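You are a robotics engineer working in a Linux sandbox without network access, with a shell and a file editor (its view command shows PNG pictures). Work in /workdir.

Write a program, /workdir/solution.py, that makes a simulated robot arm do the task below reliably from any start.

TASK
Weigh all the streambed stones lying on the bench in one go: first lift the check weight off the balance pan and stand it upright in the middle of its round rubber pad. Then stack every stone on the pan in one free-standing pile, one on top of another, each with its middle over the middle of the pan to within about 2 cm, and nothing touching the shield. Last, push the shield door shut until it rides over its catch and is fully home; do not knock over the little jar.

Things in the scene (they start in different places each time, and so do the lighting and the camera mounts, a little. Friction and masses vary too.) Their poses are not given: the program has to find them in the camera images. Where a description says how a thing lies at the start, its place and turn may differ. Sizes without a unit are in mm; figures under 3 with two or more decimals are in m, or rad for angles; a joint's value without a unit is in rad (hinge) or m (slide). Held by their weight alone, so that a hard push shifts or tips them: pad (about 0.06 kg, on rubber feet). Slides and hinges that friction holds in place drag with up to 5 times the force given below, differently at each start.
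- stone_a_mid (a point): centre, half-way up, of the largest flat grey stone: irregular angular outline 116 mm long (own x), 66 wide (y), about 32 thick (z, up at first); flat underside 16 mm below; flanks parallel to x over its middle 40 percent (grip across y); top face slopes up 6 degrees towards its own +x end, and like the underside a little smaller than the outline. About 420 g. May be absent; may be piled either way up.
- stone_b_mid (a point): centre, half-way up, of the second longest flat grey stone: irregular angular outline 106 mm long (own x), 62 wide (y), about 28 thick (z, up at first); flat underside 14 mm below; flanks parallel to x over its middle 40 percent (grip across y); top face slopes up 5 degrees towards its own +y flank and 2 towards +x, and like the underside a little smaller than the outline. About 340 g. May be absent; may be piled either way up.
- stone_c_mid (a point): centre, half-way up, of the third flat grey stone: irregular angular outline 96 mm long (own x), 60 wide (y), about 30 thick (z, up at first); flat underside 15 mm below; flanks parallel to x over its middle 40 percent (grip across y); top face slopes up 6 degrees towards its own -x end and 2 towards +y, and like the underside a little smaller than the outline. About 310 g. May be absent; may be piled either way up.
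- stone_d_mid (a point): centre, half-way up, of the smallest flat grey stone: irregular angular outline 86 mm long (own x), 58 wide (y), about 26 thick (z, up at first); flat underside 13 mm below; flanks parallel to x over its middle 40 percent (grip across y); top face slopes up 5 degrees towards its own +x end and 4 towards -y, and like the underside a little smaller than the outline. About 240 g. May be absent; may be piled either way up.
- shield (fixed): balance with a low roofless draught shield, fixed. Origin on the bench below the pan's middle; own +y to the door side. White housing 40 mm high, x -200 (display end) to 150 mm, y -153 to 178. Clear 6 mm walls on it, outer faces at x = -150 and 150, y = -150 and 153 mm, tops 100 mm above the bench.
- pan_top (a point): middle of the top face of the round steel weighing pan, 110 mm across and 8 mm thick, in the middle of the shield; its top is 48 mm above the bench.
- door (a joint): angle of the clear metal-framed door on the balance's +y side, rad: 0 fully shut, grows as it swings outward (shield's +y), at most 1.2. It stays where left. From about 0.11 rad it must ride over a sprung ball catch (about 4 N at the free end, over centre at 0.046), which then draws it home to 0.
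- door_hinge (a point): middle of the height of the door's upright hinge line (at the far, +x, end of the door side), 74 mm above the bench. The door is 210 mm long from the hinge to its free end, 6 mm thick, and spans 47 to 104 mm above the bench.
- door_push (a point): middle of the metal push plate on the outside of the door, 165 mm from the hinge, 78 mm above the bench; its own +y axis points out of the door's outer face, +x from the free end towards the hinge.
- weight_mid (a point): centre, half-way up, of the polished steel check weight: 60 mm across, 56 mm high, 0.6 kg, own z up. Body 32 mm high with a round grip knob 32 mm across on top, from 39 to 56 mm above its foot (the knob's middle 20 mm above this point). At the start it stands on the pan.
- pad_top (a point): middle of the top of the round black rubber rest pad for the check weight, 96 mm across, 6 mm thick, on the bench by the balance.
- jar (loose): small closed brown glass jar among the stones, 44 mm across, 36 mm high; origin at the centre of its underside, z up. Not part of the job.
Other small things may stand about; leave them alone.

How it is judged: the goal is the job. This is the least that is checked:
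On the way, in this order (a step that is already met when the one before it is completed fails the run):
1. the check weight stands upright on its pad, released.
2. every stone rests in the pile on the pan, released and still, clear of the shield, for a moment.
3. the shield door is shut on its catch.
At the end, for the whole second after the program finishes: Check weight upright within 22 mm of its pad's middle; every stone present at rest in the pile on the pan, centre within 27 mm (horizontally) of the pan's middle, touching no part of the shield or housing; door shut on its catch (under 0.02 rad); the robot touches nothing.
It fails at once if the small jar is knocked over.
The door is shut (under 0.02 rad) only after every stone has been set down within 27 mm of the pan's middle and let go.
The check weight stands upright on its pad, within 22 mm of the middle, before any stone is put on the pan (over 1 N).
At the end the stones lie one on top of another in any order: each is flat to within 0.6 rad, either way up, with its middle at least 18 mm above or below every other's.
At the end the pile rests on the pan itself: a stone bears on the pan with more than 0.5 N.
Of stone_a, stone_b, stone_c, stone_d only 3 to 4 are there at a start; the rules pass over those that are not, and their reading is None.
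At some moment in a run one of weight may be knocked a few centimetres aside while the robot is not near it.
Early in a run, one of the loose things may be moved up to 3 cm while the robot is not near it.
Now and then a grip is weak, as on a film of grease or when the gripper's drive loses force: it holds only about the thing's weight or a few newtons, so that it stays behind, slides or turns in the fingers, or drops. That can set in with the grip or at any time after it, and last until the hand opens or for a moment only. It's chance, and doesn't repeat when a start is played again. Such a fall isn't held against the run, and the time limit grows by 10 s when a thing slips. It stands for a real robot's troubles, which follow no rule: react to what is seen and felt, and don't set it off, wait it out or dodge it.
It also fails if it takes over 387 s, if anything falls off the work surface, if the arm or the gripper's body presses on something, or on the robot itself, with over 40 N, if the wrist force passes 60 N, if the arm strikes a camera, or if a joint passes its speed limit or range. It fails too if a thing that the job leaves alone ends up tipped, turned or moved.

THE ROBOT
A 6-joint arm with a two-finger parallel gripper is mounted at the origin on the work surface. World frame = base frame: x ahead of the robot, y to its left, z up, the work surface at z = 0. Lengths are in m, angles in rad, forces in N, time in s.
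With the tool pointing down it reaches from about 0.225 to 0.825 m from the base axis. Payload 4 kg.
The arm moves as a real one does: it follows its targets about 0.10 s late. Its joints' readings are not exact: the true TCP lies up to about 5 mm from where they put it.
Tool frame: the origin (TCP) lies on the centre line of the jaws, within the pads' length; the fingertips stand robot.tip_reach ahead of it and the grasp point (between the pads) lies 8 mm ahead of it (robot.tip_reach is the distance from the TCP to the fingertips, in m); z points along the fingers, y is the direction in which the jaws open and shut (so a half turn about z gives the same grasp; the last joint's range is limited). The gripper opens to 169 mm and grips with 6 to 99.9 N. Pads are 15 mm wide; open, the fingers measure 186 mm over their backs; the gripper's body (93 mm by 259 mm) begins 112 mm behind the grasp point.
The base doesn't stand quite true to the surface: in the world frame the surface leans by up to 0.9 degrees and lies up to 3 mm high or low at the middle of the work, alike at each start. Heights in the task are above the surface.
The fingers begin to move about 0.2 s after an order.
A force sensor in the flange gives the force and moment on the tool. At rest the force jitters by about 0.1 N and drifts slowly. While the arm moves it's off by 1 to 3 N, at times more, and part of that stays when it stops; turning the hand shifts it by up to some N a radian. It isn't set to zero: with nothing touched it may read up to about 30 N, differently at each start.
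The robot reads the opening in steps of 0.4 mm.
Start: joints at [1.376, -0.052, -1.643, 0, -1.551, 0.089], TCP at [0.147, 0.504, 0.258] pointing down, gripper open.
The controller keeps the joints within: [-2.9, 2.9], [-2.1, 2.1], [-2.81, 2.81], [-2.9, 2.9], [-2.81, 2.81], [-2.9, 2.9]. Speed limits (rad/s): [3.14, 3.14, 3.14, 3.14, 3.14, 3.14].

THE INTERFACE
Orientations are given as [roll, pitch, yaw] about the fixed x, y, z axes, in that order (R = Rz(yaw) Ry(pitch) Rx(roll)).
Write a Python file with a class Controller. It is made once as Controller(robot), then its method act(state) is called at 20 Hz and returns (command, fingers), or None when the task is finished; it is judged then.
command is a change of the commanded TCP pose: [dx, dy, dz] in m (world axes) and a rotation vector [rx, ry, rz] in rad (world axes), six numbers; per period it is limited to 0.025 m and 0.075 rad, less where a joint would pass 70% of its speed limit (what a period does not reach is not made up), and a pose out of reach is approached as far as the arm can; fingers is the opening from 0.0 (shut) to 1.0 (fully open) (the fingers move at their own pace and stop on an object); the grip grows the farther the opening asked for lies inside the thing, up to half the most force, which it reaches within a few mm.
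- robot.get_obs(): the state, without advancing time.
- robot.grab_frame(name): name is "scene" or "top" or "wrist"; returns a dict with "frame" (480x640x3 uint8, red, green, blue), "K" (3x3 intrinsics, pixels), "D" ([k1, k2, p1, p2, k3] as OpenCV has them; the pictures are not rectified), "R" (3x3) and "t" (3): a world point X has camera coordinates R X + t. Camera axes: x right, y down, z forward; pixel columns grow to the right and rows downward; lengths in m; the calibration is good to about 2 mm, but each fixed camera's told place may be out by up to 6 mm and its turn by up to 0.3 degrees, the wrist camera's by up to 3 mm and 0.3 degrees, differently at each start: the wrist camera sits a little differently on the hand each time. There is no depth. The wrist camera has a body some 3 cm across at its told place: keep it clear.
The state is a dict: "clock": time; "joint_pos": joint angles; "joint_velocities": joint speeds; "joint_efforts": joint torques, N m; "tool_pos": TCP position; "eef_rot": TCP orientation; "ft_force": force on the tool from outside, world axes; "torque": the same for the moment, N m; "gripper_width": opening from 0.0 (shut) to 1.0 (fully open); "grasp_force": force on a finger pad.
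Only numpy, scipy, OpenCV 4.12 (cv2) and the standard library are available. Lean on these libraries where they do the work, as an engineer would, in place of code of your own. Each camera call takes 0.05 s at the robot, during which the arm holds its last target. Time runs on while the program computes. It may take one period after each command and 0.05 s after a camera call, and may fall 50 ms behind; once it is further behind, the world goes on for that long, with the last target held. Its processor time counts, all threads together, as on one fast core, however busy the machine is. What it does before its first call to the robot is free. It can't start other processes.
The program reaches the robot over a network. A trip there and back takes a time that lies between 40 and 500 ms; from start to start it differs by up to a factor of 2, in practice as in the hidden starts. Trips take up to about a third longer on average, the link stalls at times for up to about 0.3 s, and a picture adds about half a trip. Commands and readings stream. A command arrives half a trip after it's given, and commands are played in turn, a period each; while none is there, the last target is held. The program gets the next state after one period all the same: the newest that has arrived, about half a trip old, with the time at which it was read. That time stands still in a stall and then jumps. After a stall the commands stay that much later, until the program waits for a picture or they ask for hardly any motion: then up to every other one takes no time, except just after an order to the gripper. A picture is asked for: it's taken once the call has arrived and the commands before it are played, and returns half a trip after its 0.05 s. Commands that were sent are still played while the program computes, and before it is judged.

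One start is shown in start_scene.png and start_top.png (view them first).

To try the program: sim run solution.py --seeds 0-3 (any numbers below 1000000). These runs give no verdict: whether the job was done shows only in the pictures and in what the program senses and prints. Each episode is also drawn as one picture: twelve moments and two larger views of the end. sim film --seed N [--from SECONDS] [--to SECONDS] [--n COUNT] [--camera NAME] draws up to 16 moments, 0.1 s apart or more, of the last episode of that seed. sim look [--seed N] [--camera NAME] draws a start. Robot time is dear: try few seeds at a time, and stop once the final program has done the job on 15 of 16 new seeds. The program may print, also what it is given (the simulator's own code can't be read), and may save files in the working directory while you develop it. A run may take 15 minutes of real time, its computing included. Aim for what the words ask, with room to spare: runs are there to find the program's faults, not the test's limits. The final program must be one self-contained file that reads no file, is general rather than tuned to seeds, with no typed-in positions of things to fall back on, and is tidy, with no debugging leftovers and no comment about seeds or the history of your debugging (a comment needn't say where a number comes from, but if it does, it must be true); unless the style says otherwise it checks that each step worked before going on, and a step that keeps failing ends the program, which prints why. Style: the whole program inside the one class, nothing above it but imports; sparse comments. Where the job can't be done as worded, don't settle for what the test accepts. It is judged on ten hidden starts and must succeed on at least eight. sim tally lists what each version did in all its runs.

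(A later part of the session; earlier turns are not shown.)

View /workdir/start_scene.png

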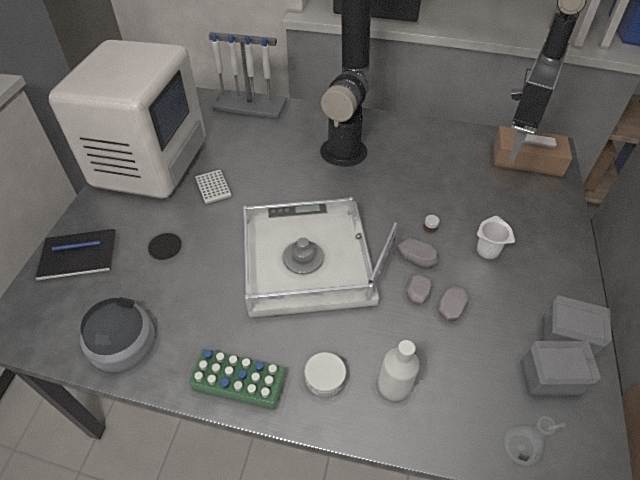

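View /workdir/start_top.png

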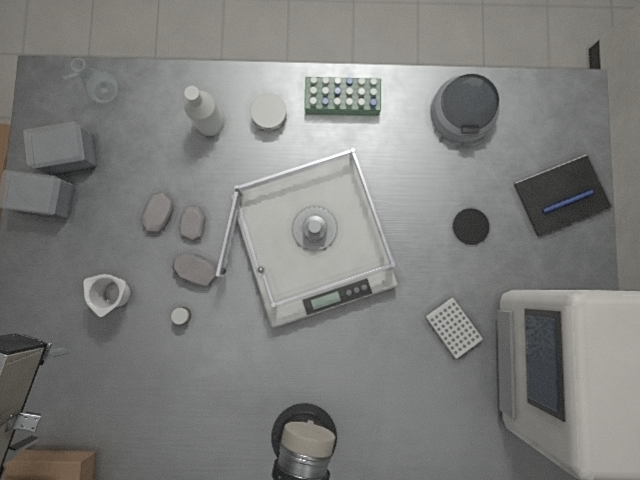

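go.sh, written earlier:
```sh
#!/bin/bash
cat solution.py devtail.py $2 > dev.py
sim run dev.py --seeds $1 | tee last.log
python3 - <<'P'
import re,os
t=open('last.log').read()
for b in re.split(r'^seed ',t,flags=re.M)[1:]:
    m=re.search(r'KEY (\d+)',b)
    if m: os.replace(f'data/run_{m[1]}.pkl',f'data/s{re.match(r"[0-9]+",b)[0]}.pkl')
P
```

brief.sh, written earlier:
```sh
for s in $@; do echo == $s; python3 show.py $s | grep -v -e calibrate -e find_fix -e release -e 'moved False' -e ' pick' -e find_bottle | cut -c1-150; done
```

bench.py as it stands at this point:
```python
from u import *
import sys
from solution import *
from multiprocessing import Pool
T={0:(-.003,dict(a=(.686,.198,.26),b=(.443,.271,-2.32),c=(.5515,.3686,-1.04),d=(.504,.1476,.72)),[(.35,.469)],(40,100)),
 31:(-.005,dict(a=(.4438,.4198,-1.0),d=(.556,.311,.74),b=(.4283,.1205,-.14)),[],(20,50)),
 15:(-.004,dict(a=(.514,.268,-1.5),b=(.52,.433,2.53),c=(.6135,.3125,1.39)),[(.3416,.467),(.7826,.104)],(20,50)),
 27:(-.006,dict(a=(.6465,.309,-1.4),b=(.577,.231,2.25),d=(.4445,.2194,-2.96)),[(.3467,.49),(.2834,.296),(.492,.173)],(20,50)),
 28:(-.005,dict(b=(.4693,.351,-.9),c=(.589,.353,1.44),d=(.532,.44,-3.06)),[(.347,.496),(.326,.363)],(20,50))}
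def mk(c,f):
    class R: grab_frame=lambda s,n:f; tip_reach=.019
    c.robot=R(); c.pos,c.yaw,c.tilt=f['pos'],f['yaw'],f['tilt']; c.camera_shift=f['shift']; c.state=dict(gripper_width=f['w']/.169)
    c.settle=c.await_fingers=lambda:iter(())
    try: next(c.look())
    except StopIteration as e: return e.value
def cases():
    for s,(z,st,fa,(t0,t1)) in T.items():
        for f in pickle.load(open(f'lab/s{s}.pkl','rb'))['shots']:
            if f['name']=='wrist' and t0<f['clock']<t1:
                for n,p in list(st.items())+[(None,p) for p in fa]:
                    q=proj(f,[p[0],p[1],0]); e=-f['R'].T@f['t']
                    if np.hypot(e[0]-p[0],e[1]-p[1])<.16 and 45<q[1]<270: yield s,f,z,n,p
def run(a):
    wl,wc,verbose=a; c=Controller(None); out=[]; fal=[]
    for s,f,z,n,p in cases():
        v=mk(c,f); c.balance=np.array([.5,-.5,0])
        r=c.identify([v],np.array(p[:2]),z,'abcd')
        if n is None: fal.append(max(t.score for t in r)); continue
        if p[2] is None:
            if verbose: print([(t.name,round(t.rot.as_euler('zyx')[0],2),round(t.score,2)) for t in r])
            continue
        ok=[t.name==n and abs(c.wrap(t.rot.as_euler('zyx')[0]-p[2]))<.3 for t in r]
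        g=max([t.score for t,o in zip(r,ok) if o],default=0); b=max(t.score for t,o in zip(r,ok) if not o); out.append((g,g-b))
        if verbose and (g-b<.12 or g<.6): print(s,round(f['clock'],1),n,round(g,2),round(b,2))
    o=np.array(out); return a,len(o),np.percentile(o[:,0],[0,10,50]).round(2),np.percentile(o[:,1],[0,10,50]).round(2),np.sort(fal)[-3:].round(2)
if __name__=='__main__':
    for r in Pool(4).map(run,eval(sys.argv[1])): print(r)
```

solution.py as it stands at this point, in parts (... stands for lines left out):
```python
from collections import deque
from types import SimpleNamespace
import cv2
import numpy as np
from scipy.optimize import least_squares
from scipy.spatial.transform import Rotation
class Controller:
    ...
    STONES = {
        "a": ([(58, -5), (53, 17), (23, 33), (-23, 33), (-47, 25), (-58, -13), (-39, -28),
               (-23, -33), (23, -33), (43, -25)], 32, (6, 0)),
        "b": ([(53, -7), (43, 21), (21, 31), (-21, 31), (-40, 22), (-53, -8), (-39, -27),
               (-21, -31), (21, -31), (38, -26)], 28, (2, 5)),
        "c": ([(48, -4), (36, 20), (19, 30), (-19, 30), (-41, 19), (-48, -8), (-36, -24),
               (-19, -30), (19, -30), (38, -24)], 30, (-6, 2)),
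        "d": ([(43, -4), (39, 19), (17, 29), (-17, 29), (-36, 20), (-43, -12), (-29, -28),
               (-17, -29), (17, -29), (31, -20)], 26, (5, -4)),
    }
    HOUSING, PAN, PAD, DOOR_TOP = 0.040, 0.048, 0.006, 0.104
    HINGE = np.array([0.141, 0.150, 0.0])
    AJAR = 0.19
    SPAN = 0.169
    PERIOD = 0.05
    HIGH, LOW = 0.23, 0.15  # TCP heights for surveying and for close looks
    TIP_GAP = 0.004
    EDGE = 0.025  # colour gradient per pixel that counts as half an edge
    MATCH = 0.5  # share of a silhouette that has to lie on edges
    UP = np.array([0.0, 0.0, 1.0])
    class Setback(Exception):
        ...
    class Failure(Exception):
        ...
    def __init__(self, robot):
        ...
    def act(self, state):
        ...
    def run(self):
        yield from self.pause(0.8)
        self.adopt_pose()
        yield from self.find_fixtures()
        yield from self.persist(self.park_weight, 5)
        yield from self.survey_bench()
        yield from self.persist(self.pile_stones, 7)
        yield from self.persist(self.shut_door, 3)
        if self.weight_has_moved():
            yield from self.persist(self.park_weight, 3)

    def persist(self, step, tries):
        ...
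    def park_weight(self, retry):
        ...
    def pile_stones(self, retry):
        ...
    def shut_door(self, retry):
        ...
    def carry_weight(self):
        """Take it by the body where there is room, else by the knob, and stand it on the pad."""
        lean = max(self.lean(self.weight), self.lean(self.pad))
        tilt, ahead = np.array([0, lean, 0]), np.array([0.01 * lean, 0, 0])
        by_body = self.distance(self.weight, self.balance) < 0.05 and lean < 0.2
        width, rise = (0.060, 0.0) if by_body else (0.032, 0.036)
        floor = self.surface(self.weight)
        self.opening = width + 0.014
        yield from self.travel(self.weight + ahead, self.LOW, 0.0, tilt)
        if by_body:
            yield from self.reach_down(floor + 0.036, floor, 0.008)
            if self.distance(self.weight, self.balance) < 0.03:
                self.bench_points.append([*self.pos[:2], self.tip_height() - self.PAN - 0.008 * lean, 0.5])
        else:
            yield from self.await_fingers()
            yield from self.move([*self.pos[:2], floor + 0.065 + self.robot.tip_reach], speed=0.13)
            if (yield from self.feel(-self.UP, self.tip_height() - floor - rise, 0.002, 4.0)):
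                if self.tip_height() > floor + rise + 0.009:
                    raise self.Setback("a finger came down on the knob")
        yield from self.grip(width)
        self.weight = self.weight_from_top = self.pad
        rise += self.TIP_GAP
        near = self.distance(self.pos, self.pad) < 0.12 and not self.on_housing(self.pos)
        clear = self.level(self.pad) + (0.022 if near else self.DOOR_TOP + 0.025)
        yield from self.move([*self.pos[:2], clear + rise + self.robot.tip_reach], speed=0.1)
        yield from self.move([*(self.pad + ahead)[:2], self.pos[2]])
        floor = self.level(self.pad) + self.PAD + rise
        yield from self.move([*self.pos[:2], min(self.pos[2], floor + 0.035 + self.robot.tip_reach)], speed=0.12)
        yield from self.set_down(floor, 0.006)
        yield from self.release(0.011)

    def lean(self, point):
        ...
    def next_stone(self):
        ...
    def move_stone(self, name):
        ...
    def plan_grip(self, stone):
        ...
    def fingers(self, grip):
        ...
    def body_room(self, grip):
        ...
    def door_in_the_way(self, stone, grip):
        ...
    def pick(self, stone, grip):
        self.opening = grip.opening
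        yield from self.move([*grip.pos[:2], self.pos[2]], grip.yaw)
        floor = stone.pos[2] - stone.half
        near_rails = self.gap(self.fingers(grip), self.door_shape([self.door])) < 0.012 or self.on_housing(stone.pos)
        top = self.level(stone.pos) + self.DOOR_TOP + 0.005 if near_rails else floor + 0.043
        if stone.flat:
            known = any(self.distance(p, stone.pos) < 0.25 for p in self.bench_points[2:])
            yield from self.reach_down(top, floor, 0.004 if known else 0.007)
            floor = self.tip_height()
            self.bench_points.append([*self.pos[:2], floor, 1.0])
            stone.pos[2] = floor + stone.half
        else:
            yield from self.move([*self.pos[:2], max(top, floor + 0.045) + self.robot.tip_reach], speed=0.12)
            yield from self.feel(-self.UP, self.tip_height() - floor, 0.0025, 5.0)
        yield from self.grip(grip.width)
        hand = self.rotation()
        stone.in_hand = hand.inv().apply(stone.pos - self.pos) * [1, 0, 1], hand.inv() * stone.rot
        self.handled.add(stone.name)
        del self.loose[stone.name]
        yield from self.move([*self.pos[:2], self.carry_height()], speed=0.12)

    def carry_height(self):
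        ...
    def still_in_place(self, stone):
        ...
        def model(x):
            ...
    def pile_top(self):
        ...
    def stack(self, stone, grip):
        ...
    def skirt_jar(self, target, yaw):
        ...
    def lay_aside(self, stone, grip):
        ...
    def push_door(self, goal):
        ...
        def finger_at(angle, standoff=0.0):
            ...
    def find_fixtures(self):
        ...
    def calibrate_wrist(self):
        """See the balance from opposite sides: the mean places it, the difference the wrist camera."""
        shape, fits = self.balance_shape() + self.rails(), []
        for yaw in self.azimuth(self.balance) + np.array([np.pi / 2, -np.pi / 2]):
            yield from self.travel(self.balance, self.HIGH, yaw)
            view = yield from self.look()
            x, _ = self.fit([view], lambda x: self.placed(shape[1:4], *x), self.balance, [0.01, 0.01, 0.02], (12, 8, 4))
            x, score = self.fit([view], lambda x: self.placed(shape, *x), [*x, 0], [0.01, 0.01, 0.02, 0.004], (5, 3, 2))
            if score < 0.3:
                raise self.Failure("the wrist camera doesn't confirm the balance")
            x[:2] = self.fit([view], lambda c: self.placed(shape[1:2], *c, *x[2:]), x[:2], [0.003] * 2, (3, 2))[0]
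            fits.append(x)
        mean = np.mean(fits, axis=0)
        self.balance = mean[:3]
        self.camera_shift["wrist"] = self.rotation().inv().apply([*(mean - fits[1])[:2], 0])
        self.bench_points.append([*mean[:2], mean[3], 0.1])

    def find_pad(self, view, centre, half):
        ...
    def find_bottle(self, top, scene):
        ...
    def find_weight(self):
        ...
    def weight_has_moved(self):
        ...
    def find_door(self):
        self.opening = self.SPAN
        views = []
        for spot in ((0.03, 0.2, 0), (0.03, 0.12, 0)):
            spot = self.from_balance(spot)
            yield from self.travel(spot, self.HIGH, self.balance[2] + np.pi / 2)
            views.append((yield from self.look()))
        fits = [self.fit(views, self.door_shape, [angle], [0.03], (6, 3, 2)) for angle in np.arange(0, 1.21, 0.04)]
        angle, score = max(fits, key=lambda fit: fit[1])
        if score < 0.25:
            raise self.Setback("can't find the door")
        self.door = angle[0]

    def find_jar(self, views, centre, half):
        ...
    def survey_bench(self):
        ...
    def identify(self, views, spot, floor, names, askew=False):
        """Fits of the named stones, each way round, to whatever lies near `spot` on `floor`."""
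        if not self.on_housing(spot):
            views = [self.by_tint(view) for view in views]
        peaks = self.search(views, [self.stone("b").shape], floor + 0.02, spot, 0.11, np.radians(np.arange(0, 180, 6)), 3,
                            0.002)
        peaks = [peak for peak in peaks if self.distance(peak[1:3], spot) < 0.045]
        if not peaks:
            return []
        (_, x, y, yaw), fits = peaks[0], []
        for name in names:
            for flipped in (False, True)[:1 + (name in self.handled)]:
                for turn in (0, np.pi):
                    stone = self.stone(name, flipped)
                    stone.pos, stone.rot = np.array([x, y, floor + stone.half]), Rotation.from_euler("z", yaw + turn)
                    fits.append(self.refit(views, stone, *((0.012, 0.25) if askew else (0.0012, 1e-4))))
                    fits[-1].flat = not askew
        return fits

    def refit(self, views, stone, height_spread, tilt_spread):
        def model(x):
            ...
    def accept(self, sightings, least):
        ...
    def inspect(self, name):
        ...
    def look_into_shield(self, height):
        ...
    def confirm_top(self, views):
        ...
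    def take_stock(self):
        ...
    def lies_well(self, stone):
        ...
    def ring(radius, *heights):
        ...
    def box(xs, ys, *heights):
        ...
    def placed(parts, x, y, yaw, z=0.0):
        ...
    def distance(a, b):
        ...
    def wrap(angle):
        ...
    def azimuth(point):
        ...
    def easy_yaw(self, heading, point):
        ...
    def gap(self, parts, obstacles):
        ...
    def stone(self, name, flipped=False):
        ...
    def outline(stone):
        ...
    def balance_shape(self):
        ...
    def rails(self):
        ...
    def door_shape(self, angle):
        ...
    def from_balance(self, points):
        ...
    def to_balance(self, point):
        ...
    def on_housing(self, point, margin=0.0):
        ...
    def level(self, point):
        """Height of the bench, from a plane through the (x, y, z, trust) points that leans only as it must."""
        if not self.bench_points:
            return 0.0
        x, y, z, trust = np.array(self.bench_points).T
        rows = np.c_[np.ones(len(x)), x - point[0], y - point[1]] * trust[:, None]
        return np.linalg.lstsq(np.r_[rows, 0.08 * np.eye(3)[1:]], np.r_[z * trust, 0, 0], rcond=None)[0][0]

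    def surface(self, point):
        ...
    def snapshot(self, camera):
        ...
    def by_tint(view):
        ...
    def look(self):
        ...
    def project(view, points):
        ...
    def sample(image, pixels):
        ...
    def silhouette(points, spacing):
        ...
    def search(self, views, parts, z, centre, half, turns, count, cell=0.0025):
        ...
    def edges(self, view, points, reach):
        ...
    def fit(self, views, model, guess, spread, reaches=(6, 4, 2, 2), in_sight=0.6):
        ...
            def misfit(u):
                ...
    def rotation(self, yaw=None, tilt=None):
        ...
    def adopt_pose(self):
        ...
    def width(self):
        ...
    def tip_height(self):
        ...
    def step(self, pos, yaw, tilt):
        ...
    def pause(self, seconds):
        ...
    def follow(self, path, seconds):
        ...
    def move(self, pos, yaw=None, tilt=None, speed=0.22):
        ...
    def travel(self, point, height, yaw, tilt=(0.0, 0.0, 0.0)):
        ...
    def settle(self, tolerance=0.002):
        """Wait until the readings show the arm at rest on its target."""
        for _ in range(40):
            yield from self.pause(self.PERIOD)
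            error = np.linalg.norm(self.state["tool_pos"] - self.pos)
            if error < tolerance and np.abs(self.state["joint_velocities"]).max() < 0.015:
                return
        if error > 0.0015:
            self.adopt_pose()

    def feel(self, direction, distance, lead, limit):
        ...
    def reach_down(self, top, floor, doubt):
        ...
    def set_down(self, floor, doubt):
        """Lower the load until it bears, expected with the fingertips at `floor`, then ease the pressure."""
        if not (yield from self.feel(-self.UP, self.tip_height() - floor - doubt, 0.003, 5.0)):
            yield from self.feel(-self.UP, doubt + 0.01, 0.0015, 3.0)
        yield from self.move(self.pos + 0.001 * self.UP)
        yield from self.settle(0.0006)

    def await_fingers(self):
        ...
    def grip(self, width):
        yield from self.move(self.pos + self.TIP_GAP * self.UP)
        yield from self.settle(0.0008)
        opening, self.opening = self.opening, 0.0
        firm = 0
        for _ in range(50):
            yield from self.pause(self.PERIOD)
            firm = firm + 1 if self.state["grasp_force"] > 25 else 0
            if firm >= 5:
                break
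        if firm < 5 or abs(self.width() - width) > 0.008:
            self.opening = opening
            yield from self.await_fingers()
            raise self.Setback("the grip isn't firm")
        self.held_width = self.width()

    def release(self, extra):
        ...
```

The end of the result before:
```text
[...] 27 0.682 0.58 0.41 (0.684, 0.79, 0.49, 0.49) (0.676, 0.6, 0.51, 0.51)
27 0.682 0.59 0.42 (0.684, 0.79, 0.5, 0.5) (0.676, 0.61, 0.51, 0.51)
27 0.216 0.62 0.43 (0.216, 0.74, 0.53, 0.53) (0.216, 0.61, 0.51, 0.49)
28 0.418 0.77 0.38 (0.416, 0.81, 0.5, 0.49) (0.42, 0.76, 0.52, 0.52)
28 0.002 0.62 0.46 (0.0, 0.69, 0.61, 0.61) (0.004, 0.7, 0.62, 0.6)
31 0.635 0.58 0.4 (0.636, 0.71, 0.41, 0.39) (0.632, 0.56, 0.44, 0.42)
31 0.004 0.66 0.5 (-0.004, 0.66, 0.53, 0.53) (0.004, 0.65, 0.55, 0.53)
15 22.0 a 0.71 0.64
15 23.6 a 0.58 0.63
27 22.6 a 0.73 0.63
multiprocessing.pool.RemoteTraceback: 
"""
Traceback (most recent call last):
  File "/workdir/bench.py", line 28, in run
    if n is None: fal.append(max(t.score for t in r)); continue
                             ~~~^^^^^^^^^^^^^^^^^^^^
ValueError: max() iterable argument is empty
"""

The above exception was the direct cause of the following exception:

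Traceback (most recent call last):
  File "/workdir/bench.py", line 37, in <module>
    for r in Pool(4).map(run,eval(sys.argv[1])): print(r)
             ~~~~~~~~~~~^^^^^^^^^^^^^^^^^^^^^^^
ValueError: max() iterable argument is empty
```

```bash
cd /workdir; python3 - <<'E'
import re
s=open('/workdir/solution.py').read()
def R(a,b):
    global s
    assert s.count(a)==1,(s.count(a),a); s=s.replace(a,b)
R("[angle], [0.03], (6, 3, 2)) for angle in np.arange(0, 1.21, 0.04)]","[angle], [0.01], (2, 2)) for angle in np.arange(0, 1.21, 0.02)]")
R("        if score < 0.25:\n            raise self.Setback(\"can't find the door\")","        if score < 0.35:\n            raise self.Setback(\"can't find the door\")")
R("""            if self.distance(self.weight, self.balance) < 0.03:
                self.bench_points.append([*self.pos[:2], self.tip_height() - self.PAN - 0.008 * lean, 0.5])
""","""            if self.distance(self.weight, self.balance) < 0.03 and len(self.bench_points) == 1:
                # The pan felt against the pan seen tells how high the wrist camera really sits.
                error = self.tip_height() - 0.008 * lean - floor
                self.camera_shift["wrist"][2] -= error
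                self.bench_points[0][2] += error
""")
R("self.bench_points[2:])","self.bench_points[1:])")
R("self.bench_points.append([*mean[:2], mean[3], 0.1])","self.bench_points.append([*mean[:2], mean[3]])")
R("[*self.pos[:2], floor, 1.0]","[*self.pos[:2], floor]")
R("a plane through the (x, y, z, trust) points that","a plane through the measured points that")
R("""        x, y, z, trust = np.array(self.bench_points).T
        rows = np.c_[np.ones(len(x)), x - point[0], y - point[1]] * trust[:, None]
        return np.linalg.lstsq(np.r_[rows, 0.08 * np.eye(3)[1:]], np.r_[z * trust, 0, 0], rcond=None)[0][0]""",
"""        x, y, z = np.array(self.bench_points).T
        rows = np.c_[np.ones(len(x)), x - point[0], y - point[1]]
        return np.linalg.lstsq(np.r_[rows, 0.08 * np.eye(3)[1:]], np.r_[z, 0, 0], rcond=None)[0][0]""")
R("""                    fits.append(self.refit(views, stone, *((0.012, 0.25) if askew else (0.0012, 1e-4))))
                    fits[-1].flat = not askew
""","""                    stone.flat = not askew
                    fits.append(self.refit(views, stone, *((0.012, 0.25) if askew else (0.0015, 1e-4))))
""")
R("        floor = stone.pos[2] - stone.half\n","        floor = self.level(stone.pos) if stone.flat else stone.pos[2] - stone.half\n")
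R("""        yield from self.pause(0.8)
        self.adopt_pose()
""","""        self.adopt_pose()
""")
R("""            yield from self.travel(self.balance, self.HIGH, yaw)
            view =""","""            yield from self.travel(self.balance, self.HIGH, yaw)
            yield from self.settle(0.0)  # runs out, so that the target is taken from the readings
            view =""")
R("        if error > 0.0015:\n","        if error > 0.001:\n")
R("""            yield from self.settle(0.0)  # runs out, so that the target is taken from the readings
""","")
R("""        shape, fits = self.balance_shape() + self.rails(), []
""","""        shape, fits = self.balance_shape() + self.rails(), []
""")
R("self.settle(0.0006)","self.settle(0.0008)")
R("self.settle(0.0008)\n        opening","self.settle(0.001)\n        opening")
open('/workdir/solution.py','w').write(s)
E
sed -i 's/fal.append(max(t.score for t in r))/fal.append(max([t.score for t in r],default=0))/' bench.py; OMP_NUM_THREADS=1 python3 bench.py "[(1,6,1)]"
time ./go.sh 3,12,18,30; bash brief.sh 3 12 18 30 | grep -v -e still_in -e ' grip' | cut -c1-110
```

```text
15 22.0 a 0.71 0.64
15 23.6 a 0.56 0.62
15 34.7 a 0.77 0.65
((1, 6, 1), 50, array([0.56, 0.73, 0.79]), array([-0.06,  0.14,  0.24]), array([0.41, 0.41, 0.43]))
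seed 3: ran (192.91 s, 4.63 s of it while the program computed)
  peaks (forces smoothed over 0.04 s; joint_speed as a share of its limit): {'wrist_N': 12.2, 'joint_speed': 0.44}
  printed:
    Done.
    KEY 108083830
     190.6 END pile [('a', [0.0007, 0.0007]), ('b', [0.0007, 0.0009]), ('c', [-0.0009, 0.0024]), ('d', [0.0005, -0.0022])] door 0.0015031230142914082 w [-0.0062 -0.0013 -0.006 ]
seed 12: ran (258.44 s, 5.38 s of it while the program computed)
  peaks (forces smoothed over 0.04 s; joint_speed as a share of its limit): {'wrist_N': 15.3, 'joint_speed': 0.52}
  printed:
    70 s, park_weight: the load slipped out of the fingers
    141 s, pile_stones: the grip isn't firm
    Done.
    KEY 112797952
     256.0 END pile [('a', [-0.0004, -0.001]), ('b', [0.001, 0.0004]), ('c', [-0.0, 0.0]), ('d', [-0.0006, -0.001])] door 0.0019854922126878714 w [-0.0007 -0.0002  0.    ]
seed 18: ran (257.37 s, 5.18 s of it while the program computed)
  peaks (forces smoothed over 0.04 s; joint_speed as a share of its limit): {'wrist_N': 12.32, 'joint_speed': 0.44}
  printed:
    Done.
    KEY 121371562
     254.6 END pile [('a', [0.0003, 0.0014]), ('b', [-0.0006, 0.0015]), ('c', [-0.0029, 0.0014]), ('d', [0.001, 0.0021])] door -0.001421774318274314 w [ 0.0009  0.0023 -0.006 ]
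seed 30: ran (281.48 s, 5.56 s of it while the program computed)
  peaks (forces smoothed over 0.04 s; joint_speed as a share of its limit): {'wrist_N': 14.35, 'joint_speed': 0.4}
  printed:
    24 s, park_weight: the load slipped out of the fingers
    40 s, park_weight: the grip isn't firm
    53 s, park_weight: the grip isn't firm
    226 s, pile_stones: the grip isn't firm
    Done.
    KEY 110073315
     278.9 END pile [('a', [0.0004, 0.0015]), ('b', [0.001, -0.0]), ('c', [0.0006, -0.0008]), ('d', [0.0015, -0.0005])] door 0.0013897198913835984 w [-0.0012 -0.001  -0.    ]
seed 3 drawn, picture: /workdir/pics/film_58_3.png
seed 12 drawn, picture: /workdir/pics/film_58_12.png
seed 18 drawn, picture: /workdir/pics/film_58_18.png
seed 30 drawn, picture: /workdir/pics/film_58_30.png
4 run
== 3
  15.9 find_weight (array([ 0.5898, -0.0846,  0.0443]), array([ 0.4714, -0.3319,  0.0023])) [0.71, 0.34, 0.3, 
  22.4 reach_down touch-floor 1.7 
  33.6 set_down touch-floor 2.5 
  37.0 find_weight (array([ 0.4709, -0.3316,  0.0029]), array([ 0.4735, -0.3304,  0.0029])) [0.84, 0.36, 0.32,
  44.5 find_door 0.43005237820845676 [0.7, 0.69, 0.54, 0.41, 0.38, 0.38]
  50.9   id 1 [0.6285 0.3271 0.0101] ['d+1.01:0.86', 'd-2.12:0.55', 'c-2.13:0.48']
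  50.9   id 2 [0.5374 0.245  0.0143] ['c+0.54:0.73', 'c-2.61:0.58', 'b-2.59:0.55']
  50.9   id 1 [0.6228 0.1823 0.0174] ['a+0.57:0.72', 'a-2.58:0.66', 'b+0.65:0.44']
  50.9   id 1 [0.3562 0.2329 0.0154] ['b+3.12:0.89', 'c+3.09:0.51', 'b-0.02:0.49']
  50.9   id 1 [0.3489 0.4925 0.0103] ['d-2.71:0.41', 'b-2.84:0.39', 'c-2.82:0.37']
  50.9 find_jar [0.4239 0.153  0.    ] [0.93, 0.73, 0.65, 0.6, 0.49, 0.42]
  50.9 survey_bench ['a', 'b', 'c', 'd'] 
  55.1 weight_has_moved True 
  60.2 find_weight (array([ 0.3781, -0.3395, -0.0031]), array([ 0.3843, -0.3382,  0.0029])) [0.73, 0.37, 0.36,
  65.4   id 1 [0.6239 0.1815 0.0174] ['a+0.57:0.79', 'a-2.58:0.69']
  65.4   id 1 [0.6302 0.3257 0.0144] ['d+1.03:0.78', 'd-2.04:0.55']
  65.4   id 1 [0.5418 0.2444 0.0164] ['c+0.58:0.79', 'c-2.58:0.51']
  73.0 reach_down touch-floor -0.2 
  84.6 set_down touch-floor 1.9 
  89.1 confirm_top [ 0.0007  0.0007  0.0029 -0.      0.     -0.004 ] 0.66
  91.9   id 1 [0.3579 0.2323 0.0152] ['b+3.11:0.86', 'b-0.04:0.54']
  91.9 find_jar [0.4239 0.153  0.    ] [0.51, 0.36, 0.33, 0.27]
  99.6 reach_down touch-floor -1.7 
 114.2 set_down touch-floor 0.2 
 119.1 confirm_top [ 0.0007  0.0009  0.002   0.      0.     -0.0035] 0.67
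 121.9   id 1 [0.5386 0.2451 0.0155] ['c+0.55:0.82', 'c-2.59:0.52']
 121.9   id 1 [0.6288 0.3267 0.0111] ['d+1.00:0.86', 'd-2.13:0.50']
 121.9 find_jar [0.4239 0.153  0.    ] [0.4, 0.34, 0.33, 0.3]
 129.3 reach_down touch-floor -0.2 
 141.9 set_down touch-floor 0.0 
 146.6 confirm_top [-0.0009  0.0024  0.002   0.      0.     -0.0133] 0.62
 149.8   id 1 [0.6292 0.328  0.0138] ['d+1.01:0.82', 'd-2.11:0.55']
 156.9 reach_down touch-floor -0.4 
 171.8 set_down touch-floor -0.3 
 176.6 confirm_top [ 0.0005 -0.0022 -0.0038 -0.     -0.      0.0229] 0.67
 176.6 survey_bench [] 
 190.6 find_door 0.0015031230142914082 [0.68, 0.6, 0.48, 0.46, 0.46, 0.46]
 190.6 push_door (0.0,) 
 190.6 END pile [('a', [0.0007, 0.0007]), ('b', [0.0007, 0.0009]), ('c', [-0.0009, 0.0024]), ('d', [0.0005, -0
== 12
  16.0 find_weight (array([ 0.422 , -0.1489,  0.0438]), array([ 0.537 , -0.4101,  0.0018])) [0.66, 0.3, 0.29, 
  22.6 reach_down touch-floor 1.7 
  35.1 set_down touch-floor 2.7 
  38.6 find_weight (array([ 0.5352, -0.4112,  0.0025]), array([ 0.537 , -0.4143,  0.0025])) [0.74, 0.36, 0.34,
  45.6 find_door 0.6152465394461393 [0.59, 0.56, 0.43, 0.4, 0.39, 0.39]
  50.1   id 1 [0.5705 0.2291 0.016 ] ['c+2.51:0.87', 'b-0.62:0.58', 'b+2.50:0.53']
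  50.1   id 1 [0.4293 0.2235 0.015 ] ['b+2.49:0.82', 'b-0.66:0.52', 'a+2.54:0.48']
  50.1   id 1 [0.4837 0.4301 0.0146] ['a+2.93:0.86', 'a-0.22:0.68', 'c+2.91:0.44']
  50.1   id 1 [0.511  0.1011 0.0101] ['d-1.89:0.81', 'c-1.85:0.62', 'd+1.26:0.61']
  50.1 find_jar [0.3671 0.3363 0.    ] [0.86, 0.8, 0.66, 0.47, 0.45, 0.44]
  50.1 survey_bench ['a', 'b', 'c', 'd'] 
  54.0 weight_has_moved True 
  60.5 find_weight (array([ 0.572 , -0.3615, -0.0035]), array([ 0.5731, -0.3774,  0.0025])) [0.69, 0.4, 0.4, 0
  72.4 find_weight (array([ 0.5725, -0.3624,  0.0025]), array([ 0.5724, -0.377 ,  0.0025])) [0.79, 0.48, 0.38,
  87.9 set_down touch-floor 1.0 
  90.8 find_weight (array([ 0.5712, -0.3777,  0.0025]), array([ 0.572 , -0.3775,  0.0025])) [0.79, 0.37, 0.36,
  97.5   id 1 [0.484  0.4291 0.0154] ['a+2.93:0.80', 'a-0.21:0.65']
  97.5 find_jar [0.3663 0.3354 0.    ] [0.66, 0.36, 0.35, 0.26]
 106.0 reach_down touch-floor -3.0 
 122.4 set_down touch-floor -0.1 
 127.3 confirm_top [ 0.      0.0002  0.0022 -0.      0.     -0.0243] 0.63
 130.0   id 1 [0.4278 0.2227 0.013 ] ['b+2.48:0.77', 'b-0.65:0.50']
 130.0   id 1 [0.5695 0.228  0.0139] ['c+2.50:0.68', 'c-0.65:0.45']
 130.0   id 1 [0.5098 0.1    0.0126] ['d-1.90:0.71', 'd+1.28:0.51']
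 130.0 find_jar [0.3773 0.322  0.    ] [0.58, 0.35, 0.31, 0.27]
 137.4 reach_down touch-floor -0.2 
 147.5 confirm_top [-0.0006 -0.0013  0.0016 -0.     -0.      0.015 ] 0.68
 147.5 take_stock (['a'], {'c': array([0.5695, 0.228 , 0.0139]), 'd': array([0.5098, 0.1   , 0.0126]), 'b': ar
 150.3   id 1 [0.4277 0.2223 0.0129] ['b+2.48:0.76', 'b-0.66:0.46']
 150.3   id 1 [0.5695 0.2279 0.0139] ['c+2.49:0.66', 'c-0.63:0.44']
 150.3   id 1 [0.5097 0.1    0.0126] ['d-1.90:0.70', 'd+1.25:0.52']
 150.3 find_jar [0.3771 0.3218 0.    ] [0.57, 0.38, 0.32, 0.24]
 158.0 reach_down touch-floor -0.2 
 170.6 set_down touch-floor 0.9 
 175.4 confirm_top [ 0.001   0.0004  0.0029 -0.      0.     -0.0211] 0.63
 179.4   id 1 [0.5701 0.2284 0.0139] ['c+2.52:0.69', 'c-0.61:0.45']
 179.4   id 1 [0.511  0.102  0.0076] ['d-1.87:0.68', 'd+1.30:0.49']
 186.6 reach_down touch-floor 0.5 
 199.2 set_down touch-floor -0.3 
 203.8 confirm_top [-0.      0.      0.0053 -0.      0.      0.0101] 0.56
 206.9   id 1 [0.5112 0.1013 0.0116] ['d-1.90:0.83', 'd+1.22:0.58']
 217.0 find_door 0.20216150260264526 [0.63, 0.62, 0.49, 0.46, 0.46, 0.42]
 217.0 push_door (0.19,) 
 219.8   id 1 [0.5112 0.1015 0.0128] ['d-1.89:0.88', 'd+1.26:0.58']
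 227.0 reach_down touch-floor 0.4 
 238.6 set_down touch-floor 0.7 
 243.4 confirm_top [-0.0006 -0.001  -0.0007 -0.     -0.     -0.0422] 0.61
 243.4 survey_bench [] 
 256.0 find_door 0.0019854922126878714 [0.65, 0.56, 0.52, 0.48, 0.48, 0.47]
 256.0 push_door (0.0,) 
 256.0 END pile [('a', [-0.0004, -0.001]), ('b', [0.001, 0.0004]), ('c', [-0.0, 0.0]), ('d', [-0.0006, -0.001]
== 18
  16.9 find_weight (array([ 0.5052, -0.1735,  0.0445]), array([ 0.5174, -0.4543,  0.0025])) [0.64, 0.48, 0.42,
  25.0 reach_down touch-floor 1.5 
  39.3 set_down touch-floor 3.1 
  43.0 find_weight (array([ 0.5167, -0.4543,  0.0029]), array([ 0.517 , -0.4571,  0.0029])) [0.83, 0.46, 0.42,
  50.8 find_door 0.4669817271025339 [0.71, 0.7, 0.5, 0.41, 0.41, 0.41]
  61.2   id 2 [0.4374 0.4622 0.0113] ['b+0.85:0.68', 'a-2.22:0.56', 'a+0.88:0.55']
  61.2   id 1 [0.3765 0.2255 0.0174] ['a+1.10:0.83', 'a-2.04:0.71', 'b+1.13:0.45']
  61.2   id 1 [0.632  0.1622 0.0164] ['c-2.80:0.84', 'c+0.33:0.59', 'b+0.36:0.58']
  61.2   id 1 [0.5208 0.0807 0.0144] ['d-0.02:0.81', 'c+0.00:0.59', 'd-3.12:0.56']
  61.2   id 2 [0.4439 0.3853 0.0129] ['d+0.89:0.37', 'a-2.28:0.35', 'b+0.80:0.34']
  61.2 find_jar [0.4356 0.3638 0.    ] [0.86, 0.82, 0.82, 0.8, 0.78, 0.51]
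  61.2 survey_bench ['a', 'b', 'c', 'd'] 
  66.2 weight_has_moved True 
  72.3 find_weight (array([ 0.6211, -0.4485, -0.0031]), array([ 0.6202, -0.4509,  0.0029])) [0.64, 0.62, 0.3, 
  78.3   id 1 [0.3765 0.2249 0.0174] ['a+1.10:0.83', 'a-2.04:0.64']
  87.9 reach_down touch-floor -1.5 
 103.6 set_down touch-floor 1.9 
 108.6 confirm_top [ 0.0003  0.0014  0.0032 -0.      0.     -0.0217] 0.58
 112.9   id 1 [0.4376 0.4628 0.0118] ['b+0.86:0.82', 'b-2.29:0.55']
 112.9 find_jar [0.4331 0.363  0.    ] [0.92, 0.57, 0.34, 0.31]
 122.0 reach_down touch-floor -0.8 
 139.9 set_down touch-floor 2.6 
 145.1 confirm_top [-0.0006  0.0015 -0.0016  0.     -0.      0.0125] 0.63
 150.5   id 1 [0.6321 0.1625 0.0147] ['c-2.79:0.78', 'c+0.34:0.56']
 150.5   id 1 [0.5214 0.0757 0.0086] ['d+0.46:0.37', 'd-2.63:0.28']
 159.9 reach_down touch-floor 1.7 
 178.0 set_down touch-floor -3.0 
 183.2 confirm_top [-0.003   0.0016  0.011  -0.     -0.     -0.053 ] 0.53
 188.1   id 1 [0.5209 0.0796 0.0138] ['d-0.05:0.84', 'd-3.13:0.52']
 199.1 find_door 0.20098159478809738 [0.61, 0.59, 0.51, 0.45, 0.45, 0.43]
 199.1 push_door (0.19,) 
 202.9   id 1 [0.5208 0.0798 0.0128] ['d-0.05:0.86', 'd+3.12:0.55']
 218.8 reach_down touch-floor -0.8 
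 235.7 set_down touch-floor -1.5 
 240.8 confirm_top [ 0.0006  0.0022  0.009  -0.      0.      0.0533] 0.62
 240.8 survey_bench [] 
 254.6 find_door -0.001421774318274314 [0.68, 0.58, 0.52, 0.5, 0.48, 0.48]
 254.6 push_door (0.0,) 
 254.6 END pile [('a', [0.0003, 0.0014]), ('b', [-0.0006, 0.0015]), ('c', [-0.0029, 0.0014]), ('d', [0.001, 0.
== 30
  15.7 find_weight (array([ 0.4372, -0.1148,  0.0408]), array([ 0.5252, -0.447 , -0.0012])) [0.62, 0.41, 0.28,
  21.8 reach_down touch-floor 4.7 
  28.6 find_weight (array([ 0.5218, -0.4328,  0.0024]), array([ 0.5256, -0.4489,  0.0024])) [0.44, 0.42, 0.41,
  42.0 find_weight (array([ 0.5212, -0.4585,  0.0024]), array([ 0.5256, -0.4489,  0.0024])) [0.42, 0.42, 0.3, 
  61.8 find_weight (array([ 0.4708, -0.1134,  0.0444]), array([ 0.5256, -0.4489,  0.0024])) [0.7, 0.38, 0.36, 
  68.8 reach_down touch-floor 1.3 
  81.5 set_down touch-floor 3.3 
  84.9 find_weight (array([ 0.5237, -0.4492,  0.0026]), array([ 0.5249, -0.4481,  0.0026])) [0.78, 0.46, 0.41,
  92.5 find_door 0.6394242293050321 [0.58, 0.5, 0.46, 0.39, 0.39, 0.36]
  98.8   id 1 [0.5407 0.2163 0.015 ] ['a+1.37:0.85', 'a-1.78:0.67', 'c+1.40:0.48']
  98.8   id 1 [0.4144 0.439  0.0126] ['b+0.73:0.89', 'c-2.46:0.53', 'b-2.45:0.52']
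  98.8   id 1 [0.3896 0.2037 0.0124] ['d-1.21:0.89', 'd+1.88:0.57', 'c+2.00:0.54']
  98.8   id 1 [0.5603 0.429  0.0116] ['c-2.51:0.88', 'c+0.61:0.55', 'd-2.53:0.50']
  98.8   id 1 [ 0.6126 -0.0098  0.0097] ['d-1.59:0.31', 'c+1.54:0.29', 'b-1.57:0.28']
  98.8 find_jar [0.3476 0.3445 0.    ] [0.85, 0.83, 0.61, 0.46, 0.46, 0.42]
  98.8 survey_bench ['a', 'b', 'c', 'd'] 
 102.4   id 1 [0.5406 0.2158 0.0149] ['a+1.37:0.87', 'a-1.77:0.66']
 102.4   id 1 [0.3894 0.2038 0.01  ] ['d-1.21:0.78', 'd+1.85:0.53']
 110.2 reach_down touch-floor -0.5 
 123.8 set_down touch-floor 1.7 
 128.2 confirm_top [ 0.0004  0.0015  0.0048 -0.      0.      0.0055] 0.74
 131.6   id 1 [0.4146 0.4385 0.0125] ['b+0.73:0.80', 'b-2.44:0.53']
 131.6   id 1 [0.5594 0.4292 0.0121] ['c-2.49:0.73', 'c+0.60:0.59']
 131.6 find_jar [0.3476 0.3445 0.    ] [0.47, 0.37, 0.32, 0.3]
 139.9 reach_down touch-floor -2.0 
 155.9 set_down touch-floor 0.7 
 160.7 confirm_top [ 0.001  -0.      0.0015  0.     -0.      0.0146] 0.67
 166.1   id 1 [0.5608 0.4285 0.0121] ['c-2.50:0.81', 'c+0.64:0.52']
 173.5 reach_down touch-floor -0.2 
 188.9 set_down touch-floor -0.1 
 193.6 confirm_top [-0.0006 -0.0005  0.0068  0.     -0.      0.0135] 0.6
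 199.7   id 1 [0.3887 0.2031 0.0095] ['d-1.22:0.87', 'd+1.91:0.55']
 199.7 find_jar [0.3476 0.3445 0.    ] [0.44, 0.36, 0.34, 0.27]
 211.5 find_door 0.1994039040727366 [0.64, 0.56, 0.53, 0.46, 0.44, 0.43]
 211.5 push_door (0.19,) 
 214.5   id 1 [0.3887 0.2032 0.0102] ['d-1.22:0.83', 'd+1.92:0.57']
 214.5 find_jar [0.3476 0.3445 0.    ] [0.48, 0.41, 0.39, 0.36]
 222.1 reach_down touch-floor 0.3 
 232.3 confirm_top [ 0.0011 -0.0003 -0.0035  0.      0.     -0.0647] 0.65
 232.3 take_stock (['a', 'b', 'c'], {'d': array([0.3887, 0.2032, 0.0084])}) 
 235.0   id 1 [0.3888 0.2034 0.0106] ['d-1.23:0.83', 'd+1.91:0.56']
 235.0 find_jar [0.3476 0.3445 0.    ] [0.53, 0.41, 0.38, 0.38]
 242.2 reach_down touch-floor 0.2 
 258.9 set_down touch-floor -1.3 
 263.9 confirm_top [ 0.0015 -0.0004  0.0018  0.     -0.     -0.0543] 0.58
 263.9 survey_bench [] 
 278.9 find_door 0.0013897198913835984 [0.69, 0.67, 0.51, 0.51, 0.5, 0.5]
 278.9 push_door (0.0,) 
 278.9 END pile [('a', [0.0004, 0.0015]), ('b', [0.001, -0.0]), ('c', [0.0006, -0.0008]), ('d', [0.0015, -0.00

real	4m20.394s
user	0m0.048s
sys	0m0.015s
```

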